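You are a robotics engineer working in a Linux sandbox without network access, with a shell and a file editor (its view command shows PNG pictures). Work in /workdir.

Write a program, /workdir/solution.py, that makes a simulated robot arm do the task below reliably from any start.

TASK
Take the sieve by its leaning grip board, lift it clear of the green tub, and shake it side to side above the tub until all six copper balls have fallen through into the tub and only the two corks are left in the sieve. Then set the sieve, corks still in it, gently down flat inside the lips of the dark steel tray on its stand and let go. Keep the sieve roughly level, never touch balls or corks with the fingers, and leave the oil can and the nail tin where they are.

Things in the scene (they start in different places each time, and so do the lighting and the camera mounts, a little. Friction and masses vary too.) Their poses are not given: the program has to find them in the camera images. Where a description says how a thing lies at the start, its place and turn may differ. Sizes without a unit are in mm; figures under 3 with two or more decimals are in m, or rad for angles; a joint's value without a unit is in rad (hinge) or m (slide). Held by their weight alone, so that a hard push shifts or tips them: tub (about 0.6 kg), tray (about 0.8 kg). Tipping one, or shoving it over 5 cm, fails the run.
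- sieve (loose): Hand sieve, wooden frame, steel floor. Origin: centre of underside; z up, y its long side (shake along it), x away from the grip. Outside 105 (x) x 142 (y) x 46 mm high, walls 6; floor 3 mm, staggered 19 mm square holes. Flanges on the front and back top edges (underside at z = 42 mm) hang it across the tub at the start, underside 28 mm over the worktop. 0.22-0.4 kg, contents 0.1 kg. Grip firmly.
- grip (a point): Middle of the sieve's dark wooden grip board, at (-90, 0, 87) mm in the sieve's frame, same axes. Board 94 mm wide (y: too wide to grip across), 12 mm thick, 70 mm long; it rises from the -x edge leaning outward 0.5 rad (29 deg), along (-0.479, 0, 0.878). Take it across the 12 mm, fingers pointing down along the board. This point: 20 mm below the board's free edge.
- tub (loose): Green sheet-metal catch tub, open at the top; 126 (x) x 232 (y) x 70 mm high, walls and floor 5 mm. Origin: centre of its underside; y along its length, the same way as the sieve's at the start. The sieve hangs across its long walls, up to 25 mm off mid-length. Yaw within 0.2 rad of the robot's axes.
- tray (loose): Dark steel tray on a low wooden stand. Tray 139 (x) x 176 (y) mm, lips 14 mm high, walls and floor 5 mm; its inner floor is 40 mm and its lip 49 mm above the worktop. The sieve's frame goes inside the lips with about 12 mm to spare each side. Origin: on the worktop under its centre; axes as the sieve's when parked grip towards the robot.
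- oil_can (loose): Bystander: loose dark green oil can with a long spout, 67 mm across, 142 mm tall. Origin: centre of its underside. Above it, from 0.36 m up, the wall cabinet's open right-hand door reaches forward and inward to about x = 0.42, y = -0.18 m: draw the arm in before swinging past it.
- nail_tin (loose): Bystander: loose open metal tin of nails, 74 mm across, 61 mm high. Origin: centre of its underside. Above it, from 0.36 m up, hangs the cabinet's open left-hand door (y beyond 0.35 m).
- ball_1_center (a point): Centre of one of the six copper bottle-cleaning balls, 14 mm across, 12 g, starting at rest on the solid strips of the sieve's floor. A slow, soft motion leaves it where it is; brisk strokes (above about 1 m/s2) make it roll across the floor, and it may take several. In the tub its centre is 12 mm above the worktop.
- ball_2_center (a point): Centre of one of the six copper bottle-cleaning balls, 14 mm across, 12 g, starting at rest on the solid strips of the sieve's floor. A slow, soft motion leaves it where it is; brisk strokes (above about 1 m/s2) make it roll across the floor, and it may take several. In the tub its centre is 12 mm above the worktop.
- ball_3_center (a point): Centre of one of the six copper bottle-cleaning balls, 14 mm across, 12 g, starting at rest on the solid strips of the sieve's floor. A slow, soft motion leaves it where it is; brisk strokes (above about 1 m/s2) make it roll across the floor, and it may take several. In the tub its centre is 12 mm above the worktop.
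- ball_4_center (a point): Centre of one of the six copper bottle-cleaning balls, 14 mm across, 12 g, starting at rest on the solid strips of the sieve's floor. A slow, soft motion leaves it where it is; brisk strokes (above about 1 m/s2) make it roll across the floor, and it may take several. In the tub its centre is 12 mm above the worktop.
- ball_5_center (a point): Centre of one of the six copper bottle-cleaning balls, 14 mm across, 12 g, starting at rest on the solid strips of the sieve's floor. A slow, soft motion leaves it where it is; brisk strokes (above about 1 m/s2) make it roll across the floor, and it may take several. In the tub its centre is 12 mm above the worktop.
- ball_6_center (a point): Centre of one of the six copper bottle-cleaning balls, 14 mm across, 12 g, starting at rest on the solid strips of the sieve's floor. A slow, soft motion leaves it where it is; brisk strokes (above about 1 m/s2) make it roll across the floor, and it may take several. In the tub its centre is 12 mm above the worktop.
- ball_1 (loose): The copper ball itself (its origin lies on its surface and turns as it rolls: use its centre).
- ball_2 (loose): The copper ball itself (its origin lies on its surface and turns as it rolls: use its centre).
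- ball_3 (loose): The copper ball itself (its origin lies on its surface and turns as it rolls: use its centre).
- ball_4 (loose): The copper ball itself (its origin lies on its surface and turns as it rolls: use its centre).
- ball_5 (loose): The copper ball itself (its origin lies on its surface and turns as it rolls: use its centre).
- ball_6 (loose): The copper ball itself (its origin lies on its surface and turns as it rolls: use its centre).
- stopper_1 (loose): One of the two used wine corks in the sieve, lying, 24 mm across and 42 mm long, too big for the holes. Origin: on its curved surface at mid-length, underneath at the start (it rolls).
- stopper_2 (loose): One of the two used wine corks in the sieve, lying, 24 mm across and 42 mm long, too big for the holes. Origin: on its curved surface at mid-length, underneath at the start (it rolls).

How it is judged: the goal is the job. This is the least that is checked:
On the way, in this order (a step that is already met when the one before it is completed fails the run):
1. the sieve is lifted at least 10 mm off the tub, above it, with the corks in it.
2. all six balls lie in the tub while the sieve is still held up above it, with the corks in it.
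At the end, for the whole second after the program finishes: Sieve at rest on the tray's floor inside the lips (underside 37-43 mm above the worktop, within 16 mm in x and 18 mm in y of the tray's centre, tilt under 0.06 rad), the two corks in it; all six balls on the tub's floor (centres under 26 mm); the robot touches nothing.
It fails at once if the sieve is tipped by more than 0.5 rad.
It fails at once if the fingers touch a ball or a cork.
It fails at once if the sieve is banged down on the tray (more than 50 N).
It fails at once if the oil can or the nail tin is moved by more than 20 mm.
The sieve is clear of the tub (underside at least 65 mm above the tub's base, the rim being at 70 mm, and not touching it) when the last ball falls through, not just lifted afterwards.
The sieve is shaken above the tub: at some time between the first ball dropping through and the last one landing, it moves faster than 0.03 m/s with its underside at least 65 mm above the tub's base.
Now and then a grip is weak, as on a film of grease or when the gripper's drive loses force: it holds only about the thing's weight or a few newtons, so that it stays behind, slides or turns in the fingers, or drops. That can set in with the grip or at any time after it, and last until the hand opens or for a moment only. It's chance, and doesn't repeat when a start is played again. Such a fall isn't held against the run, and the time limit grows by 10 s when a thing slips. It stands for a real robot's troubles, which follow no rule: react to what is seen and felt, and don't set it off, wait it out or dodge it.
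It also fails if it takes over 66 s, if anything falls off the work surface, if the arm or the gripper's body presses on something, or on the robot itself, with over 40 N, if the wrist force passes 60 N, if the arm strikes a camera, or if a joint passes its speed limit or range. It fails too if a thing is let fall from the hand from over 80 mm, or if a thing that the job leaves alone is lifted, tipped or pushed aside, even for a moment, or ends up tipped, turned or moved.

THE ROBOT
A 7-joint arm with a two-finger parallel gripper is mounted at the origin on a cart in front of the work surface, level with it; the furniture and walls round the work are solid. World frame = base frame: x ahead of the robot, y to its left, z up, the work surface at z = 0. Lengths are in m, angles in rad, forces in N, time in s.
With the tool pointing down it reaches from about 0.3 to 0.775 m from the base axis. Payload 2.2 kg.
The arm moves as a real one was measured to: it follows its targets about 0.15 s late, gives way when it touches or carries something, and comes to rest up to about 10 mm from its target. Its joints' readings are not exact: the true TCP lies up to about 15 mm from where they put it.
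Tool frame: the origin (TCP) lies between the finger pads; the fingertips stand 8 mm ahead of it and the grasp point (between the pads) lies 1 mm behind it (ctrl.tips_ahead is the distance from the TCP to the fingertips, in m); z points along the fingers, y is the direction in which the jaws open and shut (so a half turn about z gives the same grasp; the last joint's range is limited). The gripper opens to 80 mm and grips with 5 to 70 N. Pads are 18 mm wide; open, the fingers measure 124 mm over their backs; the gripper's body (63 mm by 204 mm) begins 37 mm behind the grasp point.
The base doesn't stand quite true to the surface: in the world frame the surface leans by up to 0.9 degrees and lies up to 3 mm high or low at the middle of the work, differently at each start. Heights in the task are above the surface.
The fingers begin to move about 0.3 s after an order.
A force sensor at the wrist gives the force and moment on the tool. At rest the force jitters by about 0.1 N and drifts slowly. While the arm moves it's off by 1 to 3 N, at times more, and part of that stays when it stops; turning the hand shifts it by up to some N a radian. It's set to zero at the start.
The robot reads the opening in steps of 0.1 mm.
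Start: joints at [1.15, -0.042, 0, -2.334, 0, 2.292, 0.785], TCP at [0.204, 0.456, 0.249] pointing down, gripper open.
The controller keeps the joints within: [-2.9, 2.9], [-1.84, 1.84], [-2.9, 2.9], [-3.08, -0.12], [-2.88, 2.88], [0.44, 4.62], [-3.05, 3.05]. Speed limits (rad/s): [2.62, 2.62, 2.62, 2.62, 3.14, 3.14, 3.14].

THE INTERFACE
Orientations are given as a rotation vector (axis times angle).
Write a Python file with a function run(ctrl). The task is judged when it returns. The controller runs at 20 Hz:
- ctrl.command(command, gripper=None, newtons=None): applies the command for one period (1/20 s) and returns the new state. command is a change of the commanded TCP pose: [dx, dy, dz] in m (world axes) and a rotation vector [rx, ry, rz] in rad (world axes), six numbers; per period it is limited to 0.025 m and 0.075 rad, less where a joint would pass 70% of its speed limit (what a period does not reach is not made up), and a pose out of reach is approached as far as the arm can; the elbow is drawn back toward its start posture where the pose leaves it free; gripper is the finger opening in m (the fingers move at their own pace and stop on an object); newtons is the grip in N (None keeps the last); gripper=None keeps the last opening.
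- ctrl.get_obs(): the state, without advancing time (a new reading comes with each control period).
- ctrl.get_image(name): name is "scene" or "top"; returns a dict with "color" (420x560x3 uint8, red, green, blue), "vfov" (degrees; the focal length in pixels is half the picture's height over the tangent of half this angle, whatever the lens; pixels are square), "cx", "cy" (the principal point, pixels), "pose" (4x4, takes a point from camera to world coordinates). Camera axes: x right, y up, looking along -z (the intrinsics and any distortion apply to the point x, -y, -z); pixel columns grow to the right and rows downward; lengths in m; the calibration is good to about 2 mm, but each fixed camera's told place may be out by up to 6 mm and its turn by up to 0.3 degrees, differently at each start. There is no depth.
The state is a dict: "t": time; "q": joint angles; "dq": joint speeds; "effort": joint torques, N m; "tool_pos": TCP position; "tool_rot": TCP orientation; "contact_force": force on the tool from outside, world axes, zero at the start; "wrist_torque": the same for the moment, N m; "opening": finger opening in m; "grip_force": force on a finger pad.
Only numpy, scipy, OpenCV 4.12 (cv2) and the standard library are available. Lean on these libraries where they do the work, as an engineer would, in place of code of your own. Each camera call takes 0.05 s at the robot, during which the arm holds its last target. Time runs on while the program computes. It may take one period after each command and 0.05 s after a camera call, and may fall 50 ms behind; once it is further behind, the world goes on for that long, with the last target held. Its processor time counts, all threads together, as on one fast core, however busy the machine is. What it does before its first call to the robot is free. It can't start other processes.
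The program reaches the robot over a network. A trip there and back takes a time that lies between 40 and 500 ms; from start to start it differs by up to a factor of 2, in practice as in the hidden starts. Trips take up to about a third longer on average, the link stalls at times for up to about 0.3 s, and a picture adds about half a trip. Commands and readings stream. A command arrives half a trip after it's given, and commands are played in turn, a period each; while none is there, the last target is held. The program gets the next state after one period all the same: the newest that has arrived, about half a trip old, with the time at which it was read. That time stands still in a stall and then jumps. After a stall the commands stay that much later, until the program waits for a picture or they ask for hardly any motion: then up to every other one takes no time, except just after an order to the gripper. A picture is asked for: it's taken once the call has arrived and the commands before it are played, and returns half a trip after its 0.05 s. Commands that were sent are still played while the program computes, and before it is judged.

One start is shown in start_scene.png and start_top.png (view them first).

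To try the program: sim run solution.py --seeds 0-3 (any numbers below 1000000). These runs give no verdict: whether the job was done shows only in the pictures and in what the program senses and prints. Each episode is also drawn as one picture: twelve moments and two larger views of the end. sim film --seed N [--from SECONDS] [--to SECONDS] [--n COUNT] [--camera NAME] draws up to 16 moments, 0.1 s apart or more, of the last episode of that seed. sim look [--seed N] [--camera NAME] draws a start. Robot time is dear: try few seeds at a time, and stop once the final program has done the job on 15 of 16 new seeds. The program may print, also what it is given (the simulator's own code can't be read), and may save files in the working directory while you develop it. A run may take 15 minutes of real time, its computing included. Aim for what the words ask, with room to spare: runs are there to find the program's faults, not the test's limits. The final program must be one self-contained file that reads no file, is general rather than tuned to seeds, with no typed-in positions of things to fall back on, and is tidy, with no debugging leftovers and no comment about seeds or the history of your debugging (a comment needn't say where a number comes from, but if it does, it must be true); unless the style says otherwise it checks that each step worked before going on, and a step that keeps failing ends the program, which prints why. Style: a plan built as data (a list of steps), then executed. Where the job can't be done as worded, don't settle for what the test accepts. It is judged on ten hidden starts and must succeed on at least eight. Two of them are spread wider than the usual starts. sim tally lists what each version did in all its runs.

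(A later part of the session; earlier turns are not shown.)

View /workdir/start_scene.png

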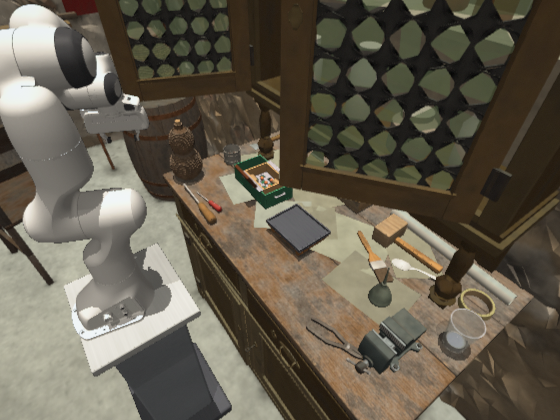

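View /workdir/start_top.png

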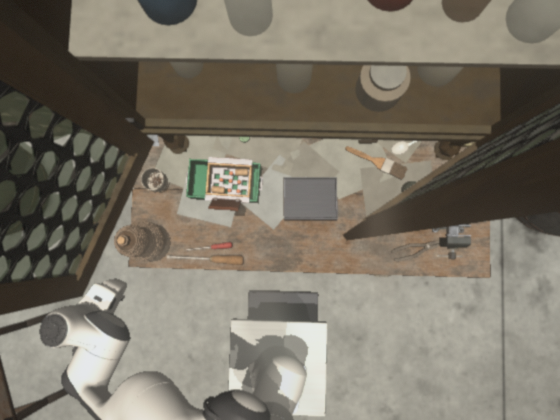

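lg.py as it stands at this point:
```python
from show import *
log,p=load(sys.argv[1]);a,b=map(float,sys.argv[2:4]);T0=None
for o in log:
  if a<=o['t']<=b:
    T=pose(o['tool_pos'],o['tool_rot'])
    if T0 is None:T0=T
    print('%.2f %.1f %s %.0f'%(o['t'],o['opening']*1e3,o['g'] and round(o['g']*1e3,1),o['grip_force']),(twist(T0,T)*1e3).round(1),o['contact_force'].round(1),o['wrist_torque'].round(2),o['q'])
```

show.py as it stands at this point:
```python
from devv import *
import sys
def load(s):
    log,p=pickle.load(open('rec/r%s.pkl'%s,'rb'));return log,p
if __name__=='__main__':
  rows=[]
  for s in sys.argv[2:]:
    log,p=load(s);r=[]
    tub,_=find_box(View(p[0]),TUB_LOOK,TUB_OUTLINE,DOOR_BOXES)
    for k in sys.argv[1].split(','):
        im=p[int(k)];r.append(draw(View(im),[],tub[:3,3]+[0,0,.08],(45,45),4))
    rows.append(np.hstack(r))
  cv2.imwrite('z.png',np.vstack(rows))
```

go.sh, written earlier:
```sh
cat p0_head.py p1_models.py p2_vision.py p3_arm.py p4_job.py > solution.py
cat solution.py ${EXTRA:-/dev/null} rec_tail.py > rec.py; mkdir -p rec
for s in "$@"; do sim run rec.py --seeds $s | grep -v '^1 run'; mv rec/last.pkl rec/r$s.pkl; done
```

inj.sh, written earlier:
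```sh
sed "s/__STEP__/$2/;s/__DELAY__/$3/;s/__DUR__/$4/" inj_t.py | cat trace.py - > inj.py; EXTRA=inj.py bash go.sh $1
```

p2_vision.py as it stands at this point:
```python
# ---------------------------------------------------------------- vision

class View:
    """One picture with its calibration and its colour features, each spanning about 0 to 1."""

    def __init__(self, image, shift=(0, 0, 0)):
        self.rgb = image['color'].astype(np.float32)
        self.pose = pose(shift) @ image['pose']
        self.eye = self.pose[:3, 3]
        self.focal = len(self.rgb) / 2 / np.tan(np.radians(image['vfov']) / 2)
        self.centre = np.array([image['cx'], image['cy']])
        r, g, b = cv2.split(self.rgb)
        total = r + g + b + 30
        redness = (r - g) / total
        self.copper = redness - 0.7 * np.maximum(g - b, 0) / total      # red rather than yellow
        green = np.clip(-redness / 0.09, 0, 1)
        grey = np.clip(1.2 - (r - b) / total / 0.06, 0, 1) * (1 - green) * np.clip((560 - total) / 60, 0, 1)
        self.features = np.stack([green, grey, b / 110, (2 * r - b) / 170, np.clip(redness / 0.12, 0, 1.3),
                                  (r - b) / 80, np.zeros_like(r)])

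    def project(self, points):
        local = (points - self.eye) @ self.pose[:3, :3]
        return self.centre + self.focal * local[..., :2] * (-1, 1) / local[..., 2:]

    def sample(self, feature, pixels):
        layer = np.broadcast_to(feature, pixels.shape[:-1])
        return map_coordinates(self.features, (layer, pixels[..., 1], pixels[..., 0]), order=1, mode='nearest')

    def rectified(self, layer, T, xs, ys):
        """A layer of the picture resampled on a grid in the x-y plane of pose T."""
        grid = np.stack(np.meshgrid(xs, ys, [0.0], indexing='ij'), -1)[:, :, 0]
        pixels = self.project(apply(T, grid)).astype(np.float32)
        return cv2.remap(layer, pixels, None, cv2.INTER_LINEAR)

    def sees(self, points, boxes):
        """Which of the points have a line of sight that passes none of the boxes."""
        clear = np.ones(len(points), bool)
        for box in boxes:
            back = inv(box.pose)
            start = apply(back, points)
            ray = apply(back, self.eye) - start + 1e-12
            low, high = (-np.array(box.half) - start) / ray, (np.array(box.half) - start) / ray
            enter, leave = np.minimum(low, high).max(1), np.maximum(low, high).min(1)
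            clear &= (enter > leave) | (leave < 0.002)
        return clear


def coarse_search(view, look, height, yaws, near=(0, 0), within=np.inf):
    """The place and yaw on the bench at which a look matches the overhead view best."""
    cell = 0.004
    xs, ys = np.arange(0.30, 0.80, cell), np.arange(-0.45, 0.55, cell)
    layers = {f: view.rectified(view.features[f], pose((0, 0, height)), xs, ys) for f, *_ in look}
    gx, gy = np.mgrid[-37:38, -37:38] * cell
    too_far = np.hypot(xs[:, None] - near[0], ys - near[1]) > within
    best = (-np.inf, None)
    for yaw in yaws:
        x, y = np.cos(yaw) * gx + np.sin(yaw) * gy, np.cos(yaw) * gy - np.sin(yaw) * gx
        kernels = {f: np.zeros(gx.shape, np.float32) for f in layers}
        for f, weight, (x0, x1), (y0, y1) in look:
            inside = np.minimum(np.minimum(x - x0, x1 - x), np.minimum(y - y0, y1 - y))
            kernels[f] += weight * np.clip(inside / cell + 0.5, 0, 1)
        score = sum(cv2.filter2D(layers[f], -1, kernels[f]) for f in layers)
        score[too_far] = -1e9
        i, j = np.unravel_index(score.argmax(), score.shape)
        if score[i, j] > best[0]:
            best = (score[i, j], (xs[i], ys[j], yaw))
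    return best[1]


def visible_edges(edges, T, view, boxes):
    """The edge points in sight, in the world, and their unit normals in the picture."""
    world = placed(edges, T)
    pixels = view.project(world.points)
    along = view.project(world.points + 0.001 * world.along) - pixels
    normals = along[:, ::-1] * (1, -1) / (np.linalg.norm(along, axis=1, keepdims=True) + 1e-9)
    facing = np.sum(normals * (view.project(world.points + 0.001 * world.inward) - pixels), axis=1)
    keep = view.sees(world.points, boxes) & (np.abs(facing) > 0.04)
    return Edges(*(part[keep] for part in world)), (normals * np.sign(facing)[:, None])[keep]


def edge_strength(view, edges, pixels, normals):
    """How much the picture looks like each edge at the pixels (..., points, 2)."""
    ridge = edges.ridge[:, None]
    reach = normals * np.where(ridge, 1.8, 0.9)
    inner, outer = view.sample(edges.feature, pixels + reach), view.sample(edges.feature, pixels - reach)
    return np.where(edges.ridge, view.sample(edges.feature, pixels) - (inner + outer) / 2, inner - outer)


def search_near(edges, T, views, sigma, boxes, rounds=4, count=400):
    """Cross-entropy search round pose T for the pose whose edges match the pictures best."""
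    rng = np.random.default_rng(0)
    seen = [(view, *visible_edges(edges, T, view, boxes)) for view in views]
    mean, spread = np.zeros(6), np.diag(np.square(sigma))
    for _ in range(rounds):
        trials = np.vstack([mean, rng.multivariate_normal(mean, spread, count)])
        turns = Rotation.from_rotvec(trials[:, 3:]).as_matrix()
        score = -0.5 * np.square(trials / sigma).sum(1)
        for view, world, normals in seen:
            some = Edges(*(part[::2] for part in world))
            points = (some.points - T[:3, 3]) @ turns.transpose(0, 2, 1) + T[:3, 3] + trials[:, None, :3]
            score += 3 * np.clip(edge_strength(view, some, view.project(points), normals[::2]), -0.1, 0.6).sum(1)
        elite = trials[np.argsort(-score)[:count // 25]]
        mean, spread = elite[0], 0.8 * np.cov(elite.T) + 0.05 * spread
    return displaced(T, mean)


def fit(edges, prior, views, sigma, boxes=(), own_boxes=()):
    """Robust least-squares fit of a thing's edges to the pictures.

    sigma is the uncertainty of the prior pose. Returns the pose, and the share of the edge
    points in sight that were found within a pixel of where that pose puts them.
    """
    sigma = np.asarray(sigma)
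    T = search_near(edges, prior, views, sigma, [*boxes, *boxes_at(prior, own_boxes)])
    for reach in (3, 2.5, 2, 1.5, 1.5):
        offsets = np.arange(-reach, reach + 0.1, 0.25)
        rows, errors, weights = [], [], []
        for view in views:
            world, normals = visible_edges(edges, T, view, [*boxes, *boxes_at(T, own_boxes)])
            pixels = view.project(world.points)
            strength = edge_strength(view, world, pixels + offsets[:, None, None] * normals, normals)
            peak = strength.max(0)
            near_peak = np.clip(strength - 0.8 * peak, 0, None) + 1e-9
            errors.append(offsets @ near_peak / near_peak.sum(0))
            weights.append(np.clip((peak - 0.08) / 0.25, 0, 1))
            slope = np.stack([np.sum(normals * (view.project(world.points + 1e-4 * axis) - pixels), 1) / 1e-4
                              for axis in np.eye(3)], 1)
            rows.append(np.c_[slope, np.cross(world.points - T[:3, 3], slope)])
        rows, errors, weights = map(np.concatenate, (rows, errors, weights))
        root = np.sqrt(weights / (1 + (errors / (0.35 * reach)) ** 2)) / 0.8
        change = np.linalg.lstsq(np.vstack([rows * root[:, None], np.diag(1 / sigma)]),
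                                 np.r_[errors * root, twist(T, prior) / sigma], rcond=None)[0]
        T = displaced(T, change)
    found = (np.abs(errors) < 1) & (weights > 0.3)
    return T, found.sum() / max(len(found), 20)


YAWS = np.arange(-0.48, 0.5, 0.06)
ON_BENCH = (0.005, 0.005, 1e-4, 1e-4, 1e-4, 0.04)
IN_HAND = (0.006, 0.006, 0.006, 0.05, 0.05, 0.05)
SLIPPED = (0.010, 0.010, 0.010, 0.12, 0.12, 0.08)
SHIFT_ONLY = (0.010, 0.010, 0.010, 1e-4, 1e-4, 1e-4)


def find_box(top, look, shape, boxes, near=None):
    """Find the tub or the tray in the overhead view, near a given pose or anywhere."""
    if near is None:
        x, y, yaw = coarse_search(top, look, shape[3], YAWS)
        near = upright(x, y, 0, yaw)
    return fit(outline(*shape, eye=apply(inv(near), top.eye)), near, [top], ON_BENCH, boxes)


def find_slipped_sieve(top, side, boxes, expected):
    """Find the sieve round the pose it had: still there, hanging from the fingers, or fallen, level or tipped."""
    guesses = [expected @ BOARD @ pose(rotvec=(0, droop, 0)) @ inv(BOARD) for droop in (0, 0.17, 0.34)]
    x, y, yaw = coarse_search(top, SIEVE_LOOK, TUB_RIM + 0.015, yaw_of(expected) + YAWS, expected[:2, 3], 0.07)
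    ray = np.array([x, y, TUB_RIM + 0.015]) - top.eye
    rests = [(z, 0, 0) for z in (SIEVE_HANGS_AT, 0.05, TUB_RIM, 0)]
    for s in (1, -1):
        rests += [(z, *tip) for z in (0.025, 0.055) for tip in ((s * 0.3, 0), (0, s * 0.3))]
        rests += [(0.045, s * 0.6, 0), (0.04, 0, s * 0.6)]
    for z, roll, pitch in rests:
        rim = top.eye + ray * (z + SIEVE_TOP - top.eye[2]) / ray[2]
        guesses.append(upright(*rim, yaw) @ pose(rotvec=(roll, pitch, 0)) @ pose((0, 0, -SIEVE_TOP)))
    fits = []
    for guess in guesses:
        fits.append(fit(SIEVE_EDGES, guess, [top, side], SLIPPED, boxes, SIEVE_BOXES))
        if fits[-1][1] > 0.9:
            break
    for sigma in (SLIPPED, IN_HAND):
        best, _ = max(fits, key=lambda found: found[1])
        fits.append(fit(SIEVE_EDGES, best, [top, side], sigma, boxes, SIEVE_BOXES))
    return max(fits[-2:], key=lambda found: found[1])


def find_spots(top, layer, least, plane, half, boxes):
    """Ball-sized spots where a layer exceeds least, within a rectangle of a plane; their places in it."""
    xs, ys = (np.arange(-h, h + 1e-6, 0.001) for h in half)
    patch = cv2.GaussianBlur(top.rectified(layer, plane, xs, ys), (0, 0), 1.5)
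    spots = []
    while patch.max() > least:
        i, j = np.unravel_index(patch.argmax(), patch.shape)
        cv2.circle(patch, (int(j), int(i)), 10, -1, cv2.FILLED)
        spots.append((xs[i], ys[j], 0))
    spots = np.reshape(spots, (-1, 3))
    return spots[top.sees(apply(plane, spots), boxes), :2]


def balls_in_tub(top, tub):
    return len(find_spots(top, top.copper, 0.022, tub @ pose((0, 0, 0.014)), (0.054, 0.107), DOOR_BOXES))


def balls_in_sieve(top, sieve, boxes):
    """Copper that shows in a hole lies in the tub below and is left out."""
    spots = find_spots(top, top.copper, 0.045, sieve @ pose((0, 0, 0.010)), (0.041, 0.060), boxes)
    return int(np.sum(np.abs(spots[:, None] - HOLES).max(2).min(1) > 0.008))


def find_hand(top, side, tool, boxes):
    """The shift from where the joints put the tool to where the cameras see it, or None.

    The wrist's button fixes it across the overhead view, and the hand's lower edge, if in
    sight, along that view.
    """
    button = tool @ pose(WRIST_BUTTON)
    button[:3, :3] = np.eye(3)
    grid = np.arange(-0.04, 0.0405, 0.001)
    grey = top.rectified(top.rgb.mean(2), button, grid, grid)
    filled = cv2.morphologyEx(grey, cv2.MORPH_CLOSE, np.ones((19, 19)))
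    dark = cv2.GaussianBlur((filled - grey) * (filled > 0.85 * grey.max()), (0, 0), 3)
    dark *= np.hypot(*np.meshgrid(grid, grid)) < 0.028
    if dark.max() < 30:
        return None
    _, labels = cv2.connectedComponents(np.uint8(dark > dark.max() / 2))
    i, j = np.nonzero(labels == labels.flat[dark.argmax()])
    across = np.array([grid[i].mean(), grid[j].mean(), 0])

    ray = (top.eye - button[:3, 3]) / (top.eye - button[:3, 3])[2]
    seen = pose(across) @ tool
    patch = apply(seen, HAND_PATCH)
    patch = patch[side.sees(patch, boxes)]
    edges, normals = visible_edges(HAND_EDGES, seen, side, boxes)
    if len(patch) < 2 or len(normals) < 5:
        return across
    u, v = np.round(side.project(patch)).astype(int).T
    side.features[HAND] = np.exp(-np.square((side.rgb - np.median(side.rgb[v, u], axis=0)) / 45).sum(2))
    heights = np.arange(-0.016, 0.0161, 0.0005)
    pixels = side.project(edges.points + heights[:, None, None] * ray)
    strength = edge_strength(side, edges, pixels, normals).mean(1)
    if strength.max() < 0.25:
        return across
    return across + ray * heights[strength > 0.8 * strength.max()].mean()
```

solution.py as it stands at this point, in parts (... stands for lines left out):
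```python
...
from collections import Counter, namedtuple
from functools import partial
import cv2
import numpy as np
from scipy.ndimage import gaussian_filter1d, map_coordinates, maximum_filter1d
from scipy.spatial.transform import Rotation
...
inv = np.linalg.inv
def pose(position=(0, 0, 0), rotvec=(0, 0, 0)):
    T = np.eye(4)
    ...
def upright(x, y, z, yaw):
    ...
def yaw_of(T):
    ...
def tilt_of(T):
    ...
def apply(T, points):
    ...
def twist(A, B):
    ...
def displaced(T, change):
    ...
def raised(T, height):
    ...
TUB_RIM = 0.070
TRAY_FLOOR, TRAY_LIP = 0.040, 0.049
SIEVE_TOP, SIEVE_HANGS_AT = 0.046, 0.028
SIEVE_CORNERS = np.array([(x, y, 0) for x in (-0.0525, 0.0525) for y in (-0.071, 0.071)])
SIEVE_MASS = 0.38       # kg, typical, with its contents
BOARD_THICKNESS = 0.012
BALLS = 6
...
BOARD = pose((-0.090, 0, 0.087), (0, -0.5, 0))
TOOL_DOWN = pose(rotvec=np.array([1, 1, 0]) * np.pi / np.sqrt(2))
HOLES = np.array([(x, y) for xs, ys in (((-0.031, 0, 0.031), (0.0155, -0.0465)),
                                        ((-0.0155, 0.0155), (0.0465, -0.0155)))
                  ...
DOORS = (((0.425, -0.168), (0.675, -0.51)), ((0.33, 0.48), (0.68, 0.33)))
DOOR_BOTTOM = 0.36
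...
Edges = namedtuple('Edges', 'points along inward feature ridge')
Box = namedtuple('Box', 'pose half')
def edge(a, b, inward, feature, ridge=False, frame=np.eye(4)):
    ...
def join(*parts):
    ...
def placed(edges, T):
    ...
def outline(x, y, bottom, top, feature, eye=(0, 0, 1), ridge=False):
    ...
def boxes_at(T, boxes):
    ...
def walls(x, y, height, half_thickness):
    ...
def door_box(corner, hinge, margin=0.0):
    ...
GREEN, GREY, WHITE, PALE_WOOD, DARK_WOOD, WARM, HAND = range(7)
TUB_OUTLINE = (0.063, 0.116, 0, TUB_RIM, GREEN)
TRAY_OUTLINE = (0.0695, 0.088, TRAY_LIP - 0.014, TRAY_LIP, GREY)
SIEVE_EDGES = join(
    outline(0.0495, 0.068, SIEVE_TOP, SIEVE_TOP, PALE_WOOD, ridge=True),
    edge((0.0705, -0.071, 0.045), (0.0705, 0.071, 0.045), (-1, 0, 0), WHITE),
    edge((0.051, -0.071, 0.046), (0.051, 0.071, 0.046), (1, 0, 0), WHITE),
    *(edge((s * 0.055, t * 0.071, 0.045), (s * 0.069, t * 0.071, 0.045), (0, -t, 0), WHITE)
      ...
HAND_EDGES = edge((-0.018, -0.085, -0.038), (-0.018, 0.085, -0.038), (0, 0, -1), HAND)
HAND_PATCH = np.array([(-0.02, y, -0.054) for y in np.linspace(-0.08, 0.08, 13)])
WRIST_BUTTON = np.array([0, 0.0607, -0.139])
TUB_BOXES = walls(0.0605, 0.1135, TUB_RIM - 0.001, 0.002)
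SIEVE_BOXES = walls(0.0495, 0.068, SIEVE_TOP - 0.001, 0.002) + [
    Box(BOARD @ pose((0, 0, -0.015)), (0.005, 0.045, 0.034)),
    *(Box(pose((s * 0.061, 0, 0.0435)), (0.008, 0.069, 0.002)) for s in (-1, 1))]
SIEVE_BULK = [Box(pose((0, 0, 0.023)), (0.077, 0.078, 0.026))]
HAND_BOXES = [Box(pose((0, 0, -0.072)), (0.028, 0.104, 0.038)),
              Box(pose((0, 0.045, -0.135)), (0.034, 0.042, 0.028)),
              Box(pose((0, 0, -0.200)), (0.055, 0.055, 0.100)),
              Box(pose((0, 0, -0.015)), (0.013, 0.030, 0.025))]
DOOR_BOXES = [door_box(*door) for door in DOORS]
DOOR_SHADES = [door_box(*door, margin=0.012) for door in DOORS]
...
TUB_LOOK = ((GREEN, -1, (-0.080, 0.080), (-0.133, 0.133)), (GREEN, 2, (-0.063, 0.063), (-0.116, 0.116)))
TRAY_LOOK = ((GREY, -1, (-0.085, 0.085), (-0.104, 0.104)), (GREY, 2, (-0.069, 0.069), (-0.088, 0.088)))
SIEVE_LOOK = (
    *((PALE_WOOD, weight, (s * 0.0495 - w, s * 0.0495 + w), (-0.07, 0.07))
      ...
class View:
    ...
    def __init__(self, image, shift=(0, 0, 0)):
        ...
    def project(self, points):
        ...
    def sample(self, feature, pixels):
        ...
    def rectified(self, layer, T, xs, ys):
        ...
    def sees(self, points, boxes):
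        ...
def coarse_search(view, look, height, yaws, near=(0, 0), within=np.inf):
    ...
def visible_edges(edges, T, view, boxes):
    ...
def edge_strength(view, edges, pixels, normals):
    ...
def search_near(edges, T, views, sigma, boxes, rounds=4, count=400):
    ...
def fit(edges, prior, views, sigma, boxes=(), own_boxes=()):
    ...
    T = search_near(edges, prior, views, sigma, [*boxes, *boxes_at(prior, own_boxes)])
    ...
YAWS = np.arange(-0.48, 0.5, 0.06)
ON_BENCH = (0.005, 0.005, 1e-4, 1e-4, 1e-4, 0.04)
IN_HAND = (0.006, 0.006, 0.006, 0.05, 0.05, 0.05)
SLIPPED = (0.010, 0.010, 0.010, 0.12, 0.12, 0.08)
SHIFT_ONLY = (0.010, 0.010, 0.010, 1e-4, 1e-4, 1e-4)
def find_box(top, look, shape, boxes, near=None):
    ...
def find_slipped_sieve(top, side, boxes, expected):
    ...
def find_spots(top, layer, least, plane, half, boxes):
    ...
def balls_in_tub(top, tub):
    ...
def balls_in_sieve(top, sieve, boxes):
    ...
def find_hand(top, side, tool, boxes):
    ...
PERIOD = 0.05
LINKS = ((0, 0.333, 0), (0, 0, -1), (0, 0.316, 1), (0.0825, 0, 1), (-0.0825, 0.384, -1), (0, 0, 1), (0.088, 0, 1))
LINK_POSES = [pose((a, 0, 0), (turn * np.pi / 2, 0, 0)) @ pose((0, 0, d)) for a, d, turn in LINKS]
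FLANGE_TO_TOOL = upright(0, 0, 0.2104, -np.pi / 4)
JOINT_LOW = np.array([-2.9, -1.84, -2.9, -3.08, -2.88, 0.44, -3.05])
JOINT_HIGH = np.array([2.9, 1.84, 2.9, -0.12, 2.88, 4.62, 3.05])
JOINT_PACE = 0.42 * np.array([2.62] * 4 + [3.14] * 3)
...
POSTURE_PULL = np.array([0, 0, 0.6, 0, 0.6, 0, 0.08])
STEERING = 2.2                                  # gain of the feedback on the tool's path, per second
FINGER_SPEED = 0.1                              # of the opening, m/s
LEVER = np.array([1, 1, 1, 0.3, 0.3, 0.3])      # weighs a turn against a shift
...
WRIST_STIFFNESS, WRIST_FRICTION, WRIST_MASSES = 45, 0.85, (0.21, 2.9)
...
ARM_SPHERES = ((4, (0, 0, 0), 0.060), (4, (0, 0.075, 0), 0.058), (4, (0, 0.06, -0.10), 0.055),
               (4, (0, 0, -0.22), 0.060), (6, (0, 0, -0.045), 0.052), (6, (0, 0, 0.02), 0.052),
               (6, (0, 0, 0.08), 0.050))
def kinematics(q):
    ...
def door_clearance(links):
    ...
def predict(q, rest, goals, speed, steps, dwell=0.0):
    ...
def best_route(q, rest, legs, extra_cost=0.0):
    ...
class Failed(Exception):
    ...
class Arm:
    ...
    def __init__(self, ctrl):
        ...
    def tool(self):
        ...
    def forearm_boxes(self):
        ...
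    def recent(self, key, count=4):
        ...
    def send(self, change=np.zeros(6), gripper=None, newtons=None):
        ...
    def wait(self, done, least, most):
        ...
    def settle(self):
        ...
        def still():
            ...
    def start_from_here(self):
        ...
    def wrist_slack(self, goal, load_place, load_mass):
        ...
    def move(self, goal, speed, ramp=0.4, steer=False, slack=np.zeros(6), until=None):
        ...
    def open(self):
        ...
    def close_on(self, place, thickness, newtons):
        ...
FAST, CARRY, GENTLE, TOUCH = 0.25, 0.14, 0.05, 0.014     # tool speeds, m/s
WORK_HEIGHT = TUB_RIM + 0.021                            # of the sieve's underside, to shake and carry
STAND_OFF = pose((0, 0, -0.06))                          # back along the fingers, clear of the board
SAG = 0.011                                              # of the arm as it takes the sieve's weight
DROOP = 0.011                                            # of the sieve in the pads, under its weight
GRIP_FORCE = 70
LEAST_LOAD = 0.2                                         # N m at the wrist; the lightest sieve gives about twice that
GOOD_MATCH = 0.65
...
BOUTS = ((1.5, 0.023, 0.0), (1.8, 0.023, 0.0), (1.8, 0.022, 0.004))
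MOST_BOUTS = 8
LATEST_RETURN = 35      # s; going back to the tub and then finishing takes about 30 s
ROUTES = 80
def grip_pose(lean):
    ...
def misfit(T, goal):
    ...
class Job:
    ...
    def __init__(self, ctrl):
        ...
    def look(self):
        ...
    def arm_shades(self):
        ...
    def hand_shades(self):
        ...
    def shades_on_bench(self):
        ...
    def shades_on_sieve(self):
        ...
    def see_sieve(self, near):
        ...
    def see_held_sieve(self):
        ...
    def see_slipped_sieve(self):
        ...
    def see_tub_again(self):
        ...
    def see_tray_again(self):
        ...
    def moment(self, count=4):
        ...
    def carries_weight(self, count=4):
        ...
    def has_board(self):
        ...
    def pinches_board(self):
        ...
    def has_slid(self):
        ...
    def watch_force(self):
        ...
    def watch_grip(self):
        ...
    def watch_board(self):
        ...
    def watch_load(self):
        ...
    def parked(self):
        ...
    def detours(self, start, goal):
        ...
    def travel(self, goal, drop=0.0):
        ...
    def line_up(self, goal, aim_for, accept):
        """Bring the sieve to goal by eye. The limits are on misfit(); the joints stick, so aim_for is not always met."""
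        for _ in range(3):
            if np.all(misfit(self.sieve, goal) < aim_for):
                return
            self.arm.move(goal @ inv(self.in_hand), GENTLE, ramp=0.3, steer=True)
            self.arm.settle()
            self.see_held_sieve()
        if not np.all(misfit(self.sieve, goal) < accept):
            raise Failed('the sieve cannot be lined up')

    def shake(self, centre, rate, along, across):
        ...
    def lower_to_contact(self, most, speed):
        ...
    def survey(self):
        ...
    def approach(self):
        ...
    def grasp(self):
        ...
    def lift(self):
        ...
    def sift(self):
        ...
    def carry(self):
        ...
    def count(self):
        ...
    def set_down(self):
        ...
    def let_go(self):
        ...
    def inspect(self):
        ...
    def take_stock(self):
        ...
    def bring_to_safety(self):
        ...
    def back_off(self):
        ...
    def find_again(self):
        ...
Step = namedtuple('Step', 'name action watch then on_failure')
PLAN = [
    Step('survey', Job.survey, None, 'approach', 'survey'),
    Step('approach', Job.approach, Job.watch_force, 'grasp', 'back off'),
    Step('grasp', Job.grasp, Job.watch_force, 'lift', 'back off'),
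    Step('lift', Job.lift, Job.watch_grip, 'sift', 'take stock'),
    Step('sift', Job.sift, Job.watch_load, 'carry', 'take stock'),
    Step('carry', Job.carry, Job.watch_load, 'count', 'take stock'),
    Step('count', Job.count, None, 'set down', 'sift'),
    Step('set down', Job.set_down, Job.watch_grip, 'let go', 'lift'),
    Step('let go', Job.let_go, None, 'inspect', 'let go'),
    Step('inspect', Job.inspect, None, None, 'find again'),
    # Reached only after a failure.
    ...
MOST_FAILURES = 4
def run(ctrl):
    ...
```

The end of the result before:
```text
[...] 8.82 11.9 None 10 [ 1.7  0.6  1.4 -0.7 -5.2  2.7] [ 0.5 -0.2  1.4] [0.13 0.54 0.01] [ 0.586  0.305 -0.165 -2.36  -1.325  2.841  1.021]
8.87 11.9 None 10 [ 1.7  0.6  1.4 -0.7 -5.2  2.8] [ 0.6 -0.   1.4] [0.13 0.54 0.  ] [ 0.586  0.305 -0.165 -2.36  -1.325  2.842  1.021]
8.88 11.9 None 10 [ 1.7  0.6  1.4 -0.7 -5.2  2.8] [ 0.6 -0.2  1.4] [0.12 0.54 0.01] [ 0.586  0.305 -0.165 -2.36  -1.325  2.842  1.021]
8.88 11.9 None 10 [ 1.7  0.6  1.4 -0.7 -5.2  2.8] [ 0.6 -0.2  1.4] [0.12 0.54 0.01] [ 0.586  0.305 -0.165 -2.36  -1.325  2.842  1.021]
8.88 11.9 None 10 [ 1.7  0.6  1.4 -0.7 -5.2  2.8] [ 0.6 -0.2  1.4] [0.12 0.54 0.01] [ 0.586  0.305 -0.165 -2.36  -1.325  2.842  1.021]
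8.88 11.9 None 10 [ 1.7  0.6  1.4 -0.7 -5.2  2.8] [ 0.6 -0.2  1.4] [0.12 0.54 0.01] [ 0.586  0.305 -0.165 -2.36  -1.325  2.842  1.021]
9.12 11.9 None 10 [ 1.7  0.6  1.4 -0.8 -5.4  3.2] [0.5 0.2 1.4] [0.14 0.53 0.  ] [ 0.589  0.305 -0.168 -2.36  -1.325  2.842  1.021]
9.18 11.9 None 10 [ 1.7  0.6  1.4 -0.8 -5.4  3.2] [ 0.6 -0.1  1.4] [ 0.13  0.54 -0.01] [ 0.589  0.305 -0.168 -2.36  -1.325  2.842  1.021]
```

```bash
cd /workdir && sed -i 's/top.copper, 0.022, tub/top.copper, 0.026, tub/' p2_vision.py && python3 lg.py 17 8.2 11.2 | awk 'NR%3==0' | cut -c1-150; sim film --seed 17 --from 8.2 --to 11.2 --n 16 --camera top
```

```text
8.33 16.1 11.0 0 [-0.3  0.1 -0.1  1.7  0.8 -2.9] [-0.  -0.1 -0.3] [ 0.44  0.69 -0.  ] [ 0.694  0.364 -0.208 -2.237 -1.063  2.641  0.799]
8.47 14.7 9.5 0 [-0.5  0.1 -0.2  3.7  1.5 -6.5] [-0.3  0.2 -0.2] [0.43 0.69 0.01] [ 0.696  0.364 -0.21  -2.238 -1.058  2.641  0.799]
8.62 13.2 None 1 [-0.3  0.1 -0.   6.1  1.3 -9. ] [ 1.  -0.1  2.3] [0.3  0.24 0.11] [ 0.699  0.364 -0.214 -2.238 -1.054  2.643  0.799]
8.78 11.9 None 22 [-0.   0.1  0.2  7.   1.1 -8.2] [0.1 0.3 1.4] [0.18 0.38 0.12] [ 0.702  0.364 -0.218 -2.238 -1.053  2.645  0.797]
8.93 11.6 None 70 [-0.1  0.2  0.3  5.9  1.5 -7.2] [ 0.6 -0.1 -0.6] [0.31 0.49 0.09] [ 0.705  0.364 -0.221 -2.238 -1.052  2.645  0.795]
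9.07 11.6 None 70 [-0.3  0.1  0.3  5.4  1.7 -7.5] [ 0.6  0.  -0.7] [0.36 0.52 0.11] [ 0.709  0.364 -0.223 -2.238 -1.05   2.645  0.795]
9.23 11.6 None 70 [-0.4  0.   0.3  4.9  1.8 -8.1] [ 0.3  0.4 -0.6] [0.41 0.53 0.12] [ 0.712  0.364 -0.227 -2.239 -1.048  2.645  0.794]
9.38 11.6 None 70 [-0.4 -0.3  0.3  4.1  2.6 -8.9] [-0.2  0.6 -0.8] [0.48 0.61 0.12] [ 0.715  0.364 -0.23  -2.239 -1.045  2.645  0.792]
9.53 11.6 None 70 [  0.1  -1.5   0.5   3.    4.7 -10.6] [-0.4  0.2 -0.6] [0.5  0.56 0.12] [ 0.718  0.364 -0.235 -2.239 -1.039  2.645  0.785]
9.68 11.6 None 70 [  1.   -2.6   1.9   3.3   7.3 -11.9] [-0.5  0.3 -2.7] [0.62 1.04 0.04] [ 0.72   0.361 -0.239 -2.239 -1.029  2.645  0.774]
9.83 11.6 None 70 [  2.3  -2.7   5.4   6.4  10.  -11.2] [ 0.1 -0.8 -3.8] [ 0.68  1.24 -0.01] [ 0.72   0.355 -0.241 -2.239 -1.014  2.645  0.756]
9.98 11.6 None 70 [ 3.6 -1.5 12.6  9.3  7.7 -8.7] [-0.2 -0.4 -3.3] [0.68 1.19 0.02] [ 0.721  0.341 -0.241 -2.24  -1.002  2.64   0.74 ]
10.12 11.6 None 70 [ 3.7 -0.5 20.4  9.8  4.2 -7.1] [-0.4  0.3 -3.4] [0.67 1.22 0.02] [ 0.724  0.323 -0.241 -2.244 -0.994  2.63   0.727]
10.28 11.6 None 70 [ 2.8  0.2 28.1  9.   1.1 -5.9] [ 0.1  0.  -3.7] [0.67 1.23 0.02] [ 0.729  0.304 -0.241 -2.249 -0.986  2.619  0.716]
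10.43 11.6 None 70 [ 1.7  0.5 35.8  7.2 -1.5 -5.6] [-0.3 -0.  -3.6] [0.69 1.24 0.01] [ 0.733  0.284 -0.241 -2.255 -0.978  2.606  0.705]
10.58 11.6 None 70 [ 0.8  0.4 43.3  5.4 -3.3 -6.1] [ 0.4  0.1 -3.4] [0.68 1.25 0.03] [ 0.737  0.266 -0.241 -2.26  -0.969  2.593  0.693]
10.72 11.6 None 70 [ 0.2  0.1 50.5  3.9 -4.1 -6.7] [ 0.2  0.2 -2.8] [0.65 1.12 0.08] [ 0.738  0.248 -0.24  -2.264 -0.959  2.58   0.679]
10.87 11.6 None 70 [-0.5  0.  57.3  2.8 -4.1 -7.5] [-0.3 -0.5 -3.3] [0.69 1.2  0.01] [ 0.738  0.232 -0.237 -2.267 -0.949  2.568  0.665]
11.03 11.6 None 69 [-1.4 -0.  62.3  1.9 -2.7 -8.1] [ 0.3  0.4 -2.9] [0.64 1.15 0.02] [ 0.738  0.219 -0.234 -2.27  -0.939  2.557  0.653]
11.18 11.6 None 70 [-2.1 -0.  64.4  1.3 -0.5 -8.3] [ 0.1  0.  -2.9] [0.64 1.15 0.01] [ 0.738  0.213 -0.232 -2.272 -0.932  2.552  0.646]
picture: /workdir/pics/part_1_17.png
```

View /workdir/pics/part_1_17.png

```bash
cd /workdir && python3 show.py 0,2,4,6,8 17 29
```

View /workdir/z.png

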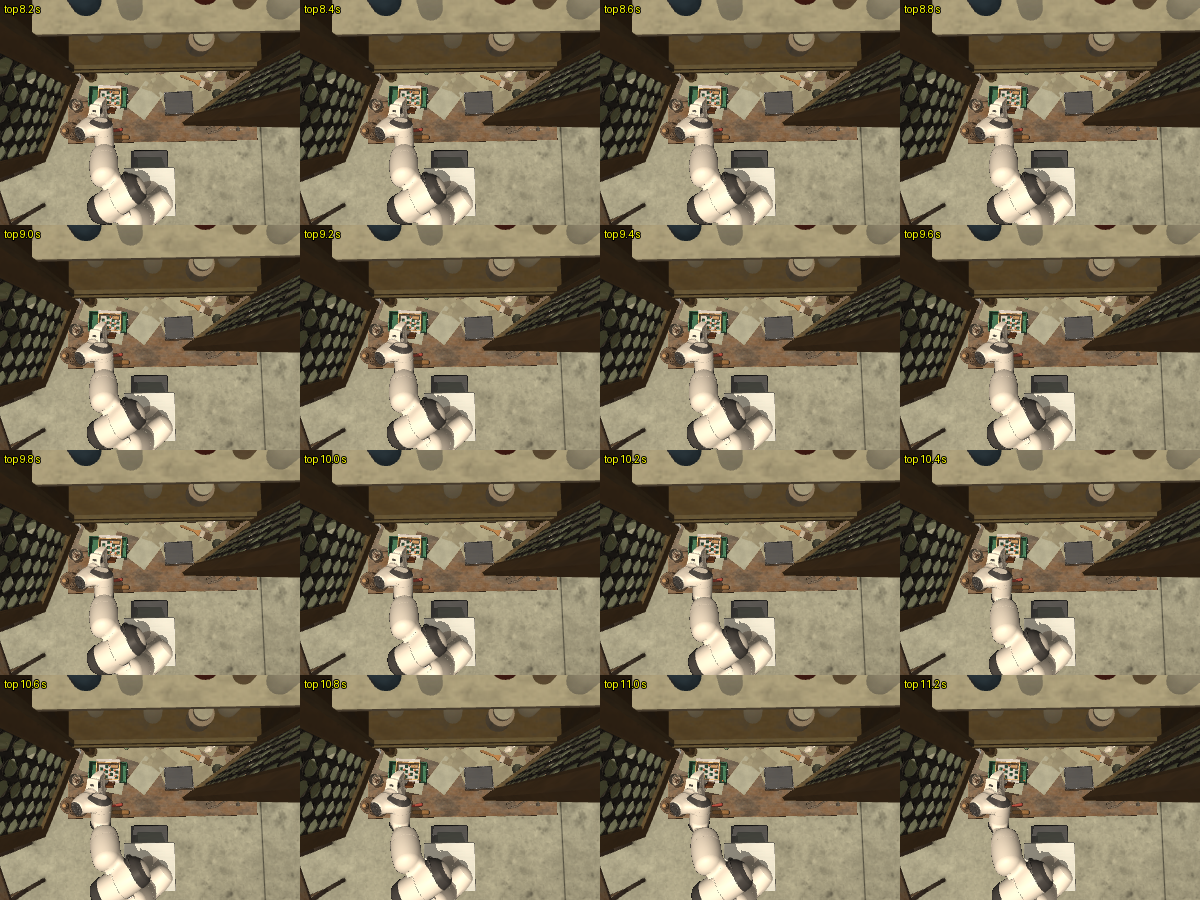

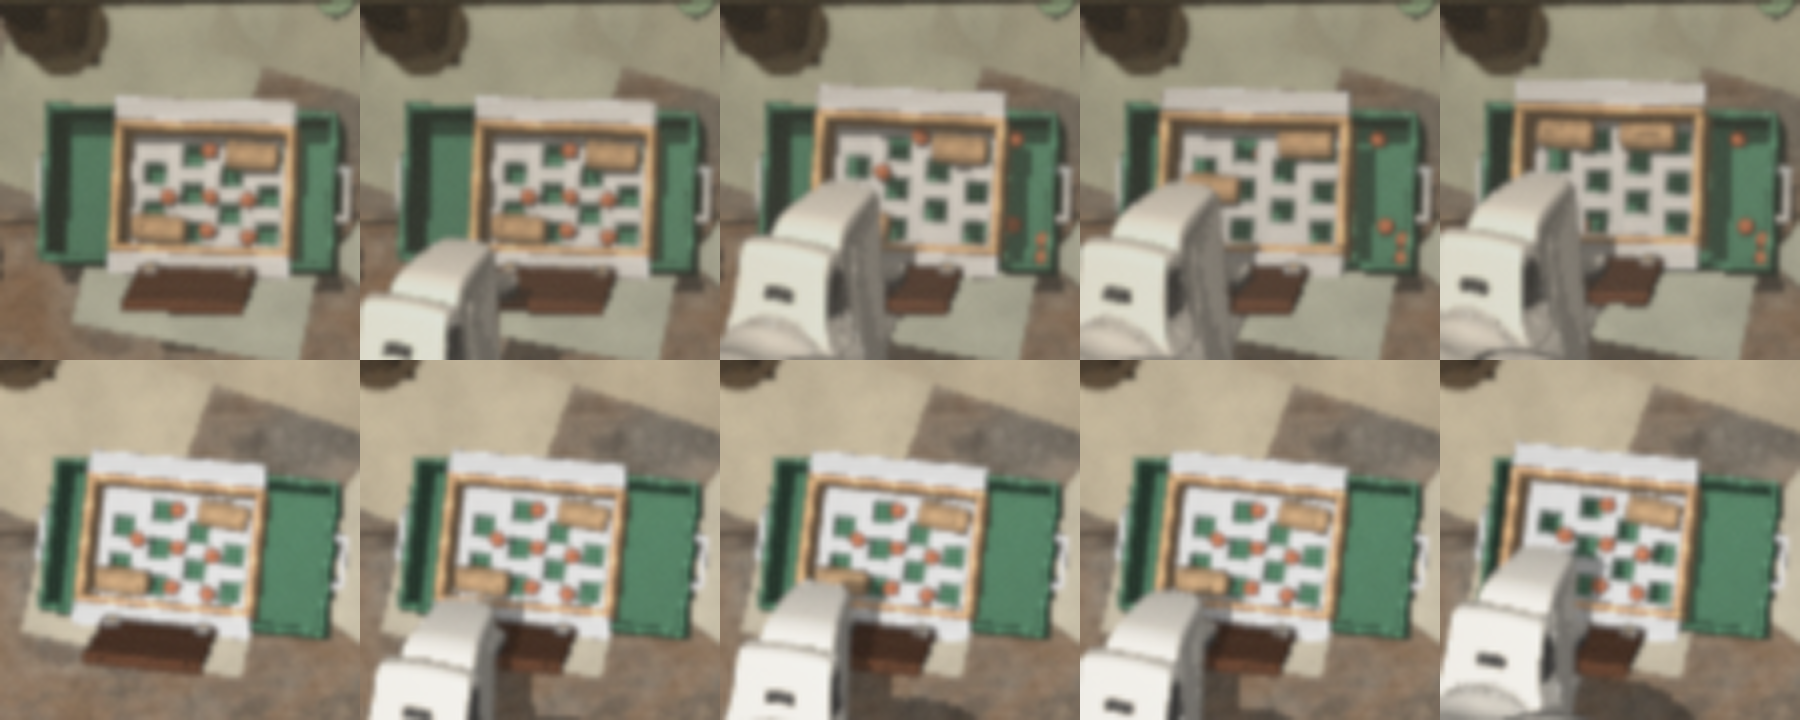

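```bash
cd /workdir && cat inj_t.py; EXTRA=trace.py bash go.sh 43; bash inj.sh 28 sift 1.5 99
```

```text

_inj=dict(step='__STEP__',delay=__DELAY__,dur=__DUR__,t=None,done=False)
def _wrap2(step):
    def action(job):
        if step.name==_inj['step'] and _inj['t'] is None:
            _inj['t']=job.arm.obs['t']+_inj['delay'];c=job.ctrl;orig=c.command
            def cmd(x,g=None,n=None):
                t=job.arm.obs['t']
                if not _inj['done'] and t>=_inj['t']:
                    if g is not None and g>.03: _inj['done']=True
                    elif t>_inj['t']+_inj['dur']: _inj['done']=True;g,n=0.,70
                    elif not _inj.get('on'): _inj['on']=True;g,n=(0.,5) if _inj['dur']>.45 or _inj['dur']<.3 else (.02,70);print('   INJECT',t)
                return orig(x,g,n)
            c.command=cmd
        return step.action(job)
    return step._replace(action=action)
PLAN=[_wrap2(s) for s in PLAN]
seed 43: ran (32.44 s, 0.44 s of it while the program computed)
  peaks (forces smoothed over 0.04 s; joint_speed as a share of its limit): {'wrist_N': 5.24, 'joint_speed': 0.59}
  printed:
       lean 0.10 hand [-6.842  2.482 -1.5  ] q [ 0.378 -0.026 -0.041 -2.658 -1.412  2.925  0.797]
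       off [0.819 0.158 0.226] F [-0.917  0.104  2.474]
       lift t=11.3 [-0.007  0.02   0.089  0.014  0.004 -0.002] load 0.58 balls 2 tcp on board [ 1.549  1.766 -3.307]
       sift t=18.9 2 2 [0.001 0.007 0.085 0.038 0.012 0.02 ]
       set down t=28.7 [-0.001  0.002  0.038  0.003 -0.023 -0.001] load 0.07 balls 0 tcp on board [ 3.924 -1.862  8.867]
    The sieve is on the tray; 6 of 6 balls show in the tub.
       inspect t=31.1 [-0.001  0.002  0.038  0.008 -0.023  0.001] load 0.01 balls 0 tcp on board [ 7.363  3.856 59.295]
seed 43 drawn, picture: /workdir/pics/film_78_43.png
seed 28: ran (55.86 s, 1.04 s of it while the program computed)
  peaks (forces smoothed over 0.04 s; joint_speed as a share of its limit): {'wrist_N': 6.3, 'joint_speed': 0.37}
  printed:
       lean -0.00 hand [-6.532  7.82  -4.5  ] q [ 0.439 -0.022 -0.13  -2.653 -1.334  2.881  1.   ]
       off [ 1.166 -0.765  0.02 ] F [-0.934  0.079  2.454]
       lift t=11.0 [-0.004 -0.011  0.088  0.016  0.018 -0.002] load 0.67 balls 3 tcp on board [-0.624  2.102 -4.628]
       INJECT 12.5167
    12.7 s, sift: the fingers lost their grip on the board
       take stock t=13.5 [-0.042  0.011  0.064  0.094  0.417  0.023] load 0.34 balls 0 tcp on board [-0.388  2.401 -1.333]
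       find again t=24.5 [-0.     0.001  0.028  0.006 -0.011  0.001] load 0.03 balls 0 tcp on board [-25.549  11.717  41.171]
       lean 0.02 hand [-6.983  8.607 -6.25 ] q [ 0.426 -0.021 -0.091 -2.627 -1.366  2.827  1.024]
       off [ 1.029 -0.576  1.035] F [ 0.016 -0.025 -1.555]
       lift t=34.4 [-0.004 -0.002  0.092  0.007  0.002 -0.004] load 0.60 balls 0 tcp on board [-1.777  1.456 -6.059]
       sift t=42.1 2 2 [ 0.    -0.001  0.091 -0.011  0.001  0.005]
       set down t=52.1 [-0.     0.001  0.039  0.017 -0.025 -0.003] load 0.18 balls 0 tcp on board [-4.447  1.692 -4.544]
    The sieve is on the tray; 6 of 6 balls show in the tub.
       inspect t=54.5 [-0.     0.001  0.037  0.011 -0.013 -0.003] load 0.04 balls 0 tcp on board [-9.999  1.478 49.271]
seed 28 drawn, picture: /workdir/pics/film_79_28.png
```

```bash
cd /workdir && cat p0_head.py p1_models.py p2_vision.py p3_arm.py p4_job.py > solution.py && python3 - <<'E'
import re,collections,ast
s=open('solution.py').read();t=ast.parse(s)
names=collections.Counter(re.findall(r'[A-Za-z_]\w*',s))
defs=set()
for n in ast.walk(t):
    if isinstance(n,(ast.FunctionDef,ast.ClassDef)):defs.add(n.name)
    if isinstance(n,ast.Name) and isinstance(n.ctx,ast.Store):defs.add(n.id)
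    if isinstance(n,ast.Attribute) and isinstance(n.ctx,ast.Store):defs.add(n.attr)
    if isinstance(n,ast.alias):defs.add(n.asname or n.name)
print([d for d in defs if names[d]<2], max(map(len,s.splitlines())), re.findall('seed|debug|TODO',s))
E
sed -n 280,296p solution.py; grep -n "^DOORS\|^HOLES" -B2 solution.py
```

```text
['run'] 121 []
def fit(edges, prior, views, sigma, boxes=(), own_boxes=()):
    """Robust least-squares fit of a thing's edges to the pictures.

    sigma is the uncertainty of the prior pose. Returns the pose, and the share of the edge
    points in sight that were found within a pixel of where that pose puts them.
    """
    sigma = np.asarray(sigma)
    T = search_near(edges, prior, views, sigma, [*boxes, *boxes_at(prior, own_boxes)])
    for reach in (3, 2.5, 2, 1.5, 1.5):
        offsets = np.arange(-reach, reach + 0.1, 0.25)
        rows, errors, weights = [], [], []
        for view in views:
            world, normals = visible_edges(edges, T, view, [*boxes, *boxes_at(T, own_boxes)])
            pixels = view.project(world.points)
            strength = edge_strength(view, world, pixels + offsets[:, None, None] * normals, normals)
            peak = strength.max(0)
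            near_peak = np.clip(strength - 0.8 * peak, 0, None) + 1e-9
70-BOARD = pose((-0.090, 0, 0.087), (0, -0.5, 0))
71-TOOL_DOWN = pose(rotvec=np.array([1, 1, 0]) * np.pi / np.sqrt(2))
72:HOLES = np.array([(x, y) for xs, ys in (((-0.031, 0, 0.031), (0.0155, -0.0465)),
--
74-                  for x in xs for y in ys])
75-# Lower edges of the open cabinet doors: free corner, hinge.
76:DOORS = (((0.425, -0.168), (0.675, -0.51)), ((0.33, 0.48), (0.68, 0.33)))
```

```bash
cd /workdir && python3 - <<'E'
p='p4_job.py';s=open(p).read()
s=s.replace('''"""Bring the sieve to goal by eye. The limits are on misfit(); the joints stick, so aim_for is not always met."""''','''"""Bring the sieve to goal by eye. The limits are on misfit(); sticky joints may fall short of aim_for."""''')
open(p,'w').write(s)
p='p1_models.py';s=open(p).read()
s=s.replace("HOLES = np.array(","# Centres of the holes in the sieve's floor.\nHOLES = np.array(")
open(p,'w').write(s)
E
cat p0_head.py p1_models.py p2_vision.py p3_arm.py p4_job.py > solution.py; md5sum solution.py; sim run solution.py --seeds 100-103
```

```text
3f2dda8ea13fc2801202b58d59800d48  solution.py
seed 100: ran (33.07 s, 0.36 s of it while the program computed)
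  peaks (forces smoothed over 0.04 s; joint_speed as a share of its limit): {'wrist_N': 5.0, 'joint_speed': 0.39}
  printed:
    The sieve is on the tray; 6 of 6 balls show in the tub.
seed 101: ran (33.59 s, 0.42 s of it while the program computed)
  peaks (forces smoothed over 0.04 s; joint_speed as a share of its limit): {'wrist_N': 4.92, 'joint_speed': 0.32}
  printed:
    The sieve is on the tray; 6 of 6 balls show in the tub.
seed 102: ran (33.88 s, 0.41 s of it while the program computed)
  peaks (forces smoothed over 0.04 s; joint_speed as a share of its limit): {'wrist_N': 6.04, 'joint_speed': 0.65}
  printed:
    The sieve is on the tray; 6 of 6 balls show in the tub.
seed 103: ran (33.24 s, 0.42 s of it while the program computed)
  peaks (forces smoothed over 0.04 s; joint_speed as a share of its limit): {'wrist_N': 5.61, 'joint_speed': 0.32}
  printed:
    The sieve is on the tray; 6 of 6 balls show in the tub.
seed 100 drawn, picture: /workdir/pics/film_83_100.png
seed 101 drawn, picture: /workdir/pics/film_83_101.png
seed 102 drawn, picture: /workdir/pics/film_83_102.png
seed 103 drawn, picture: /workdir/pics/film_83_103.png
4 run
```

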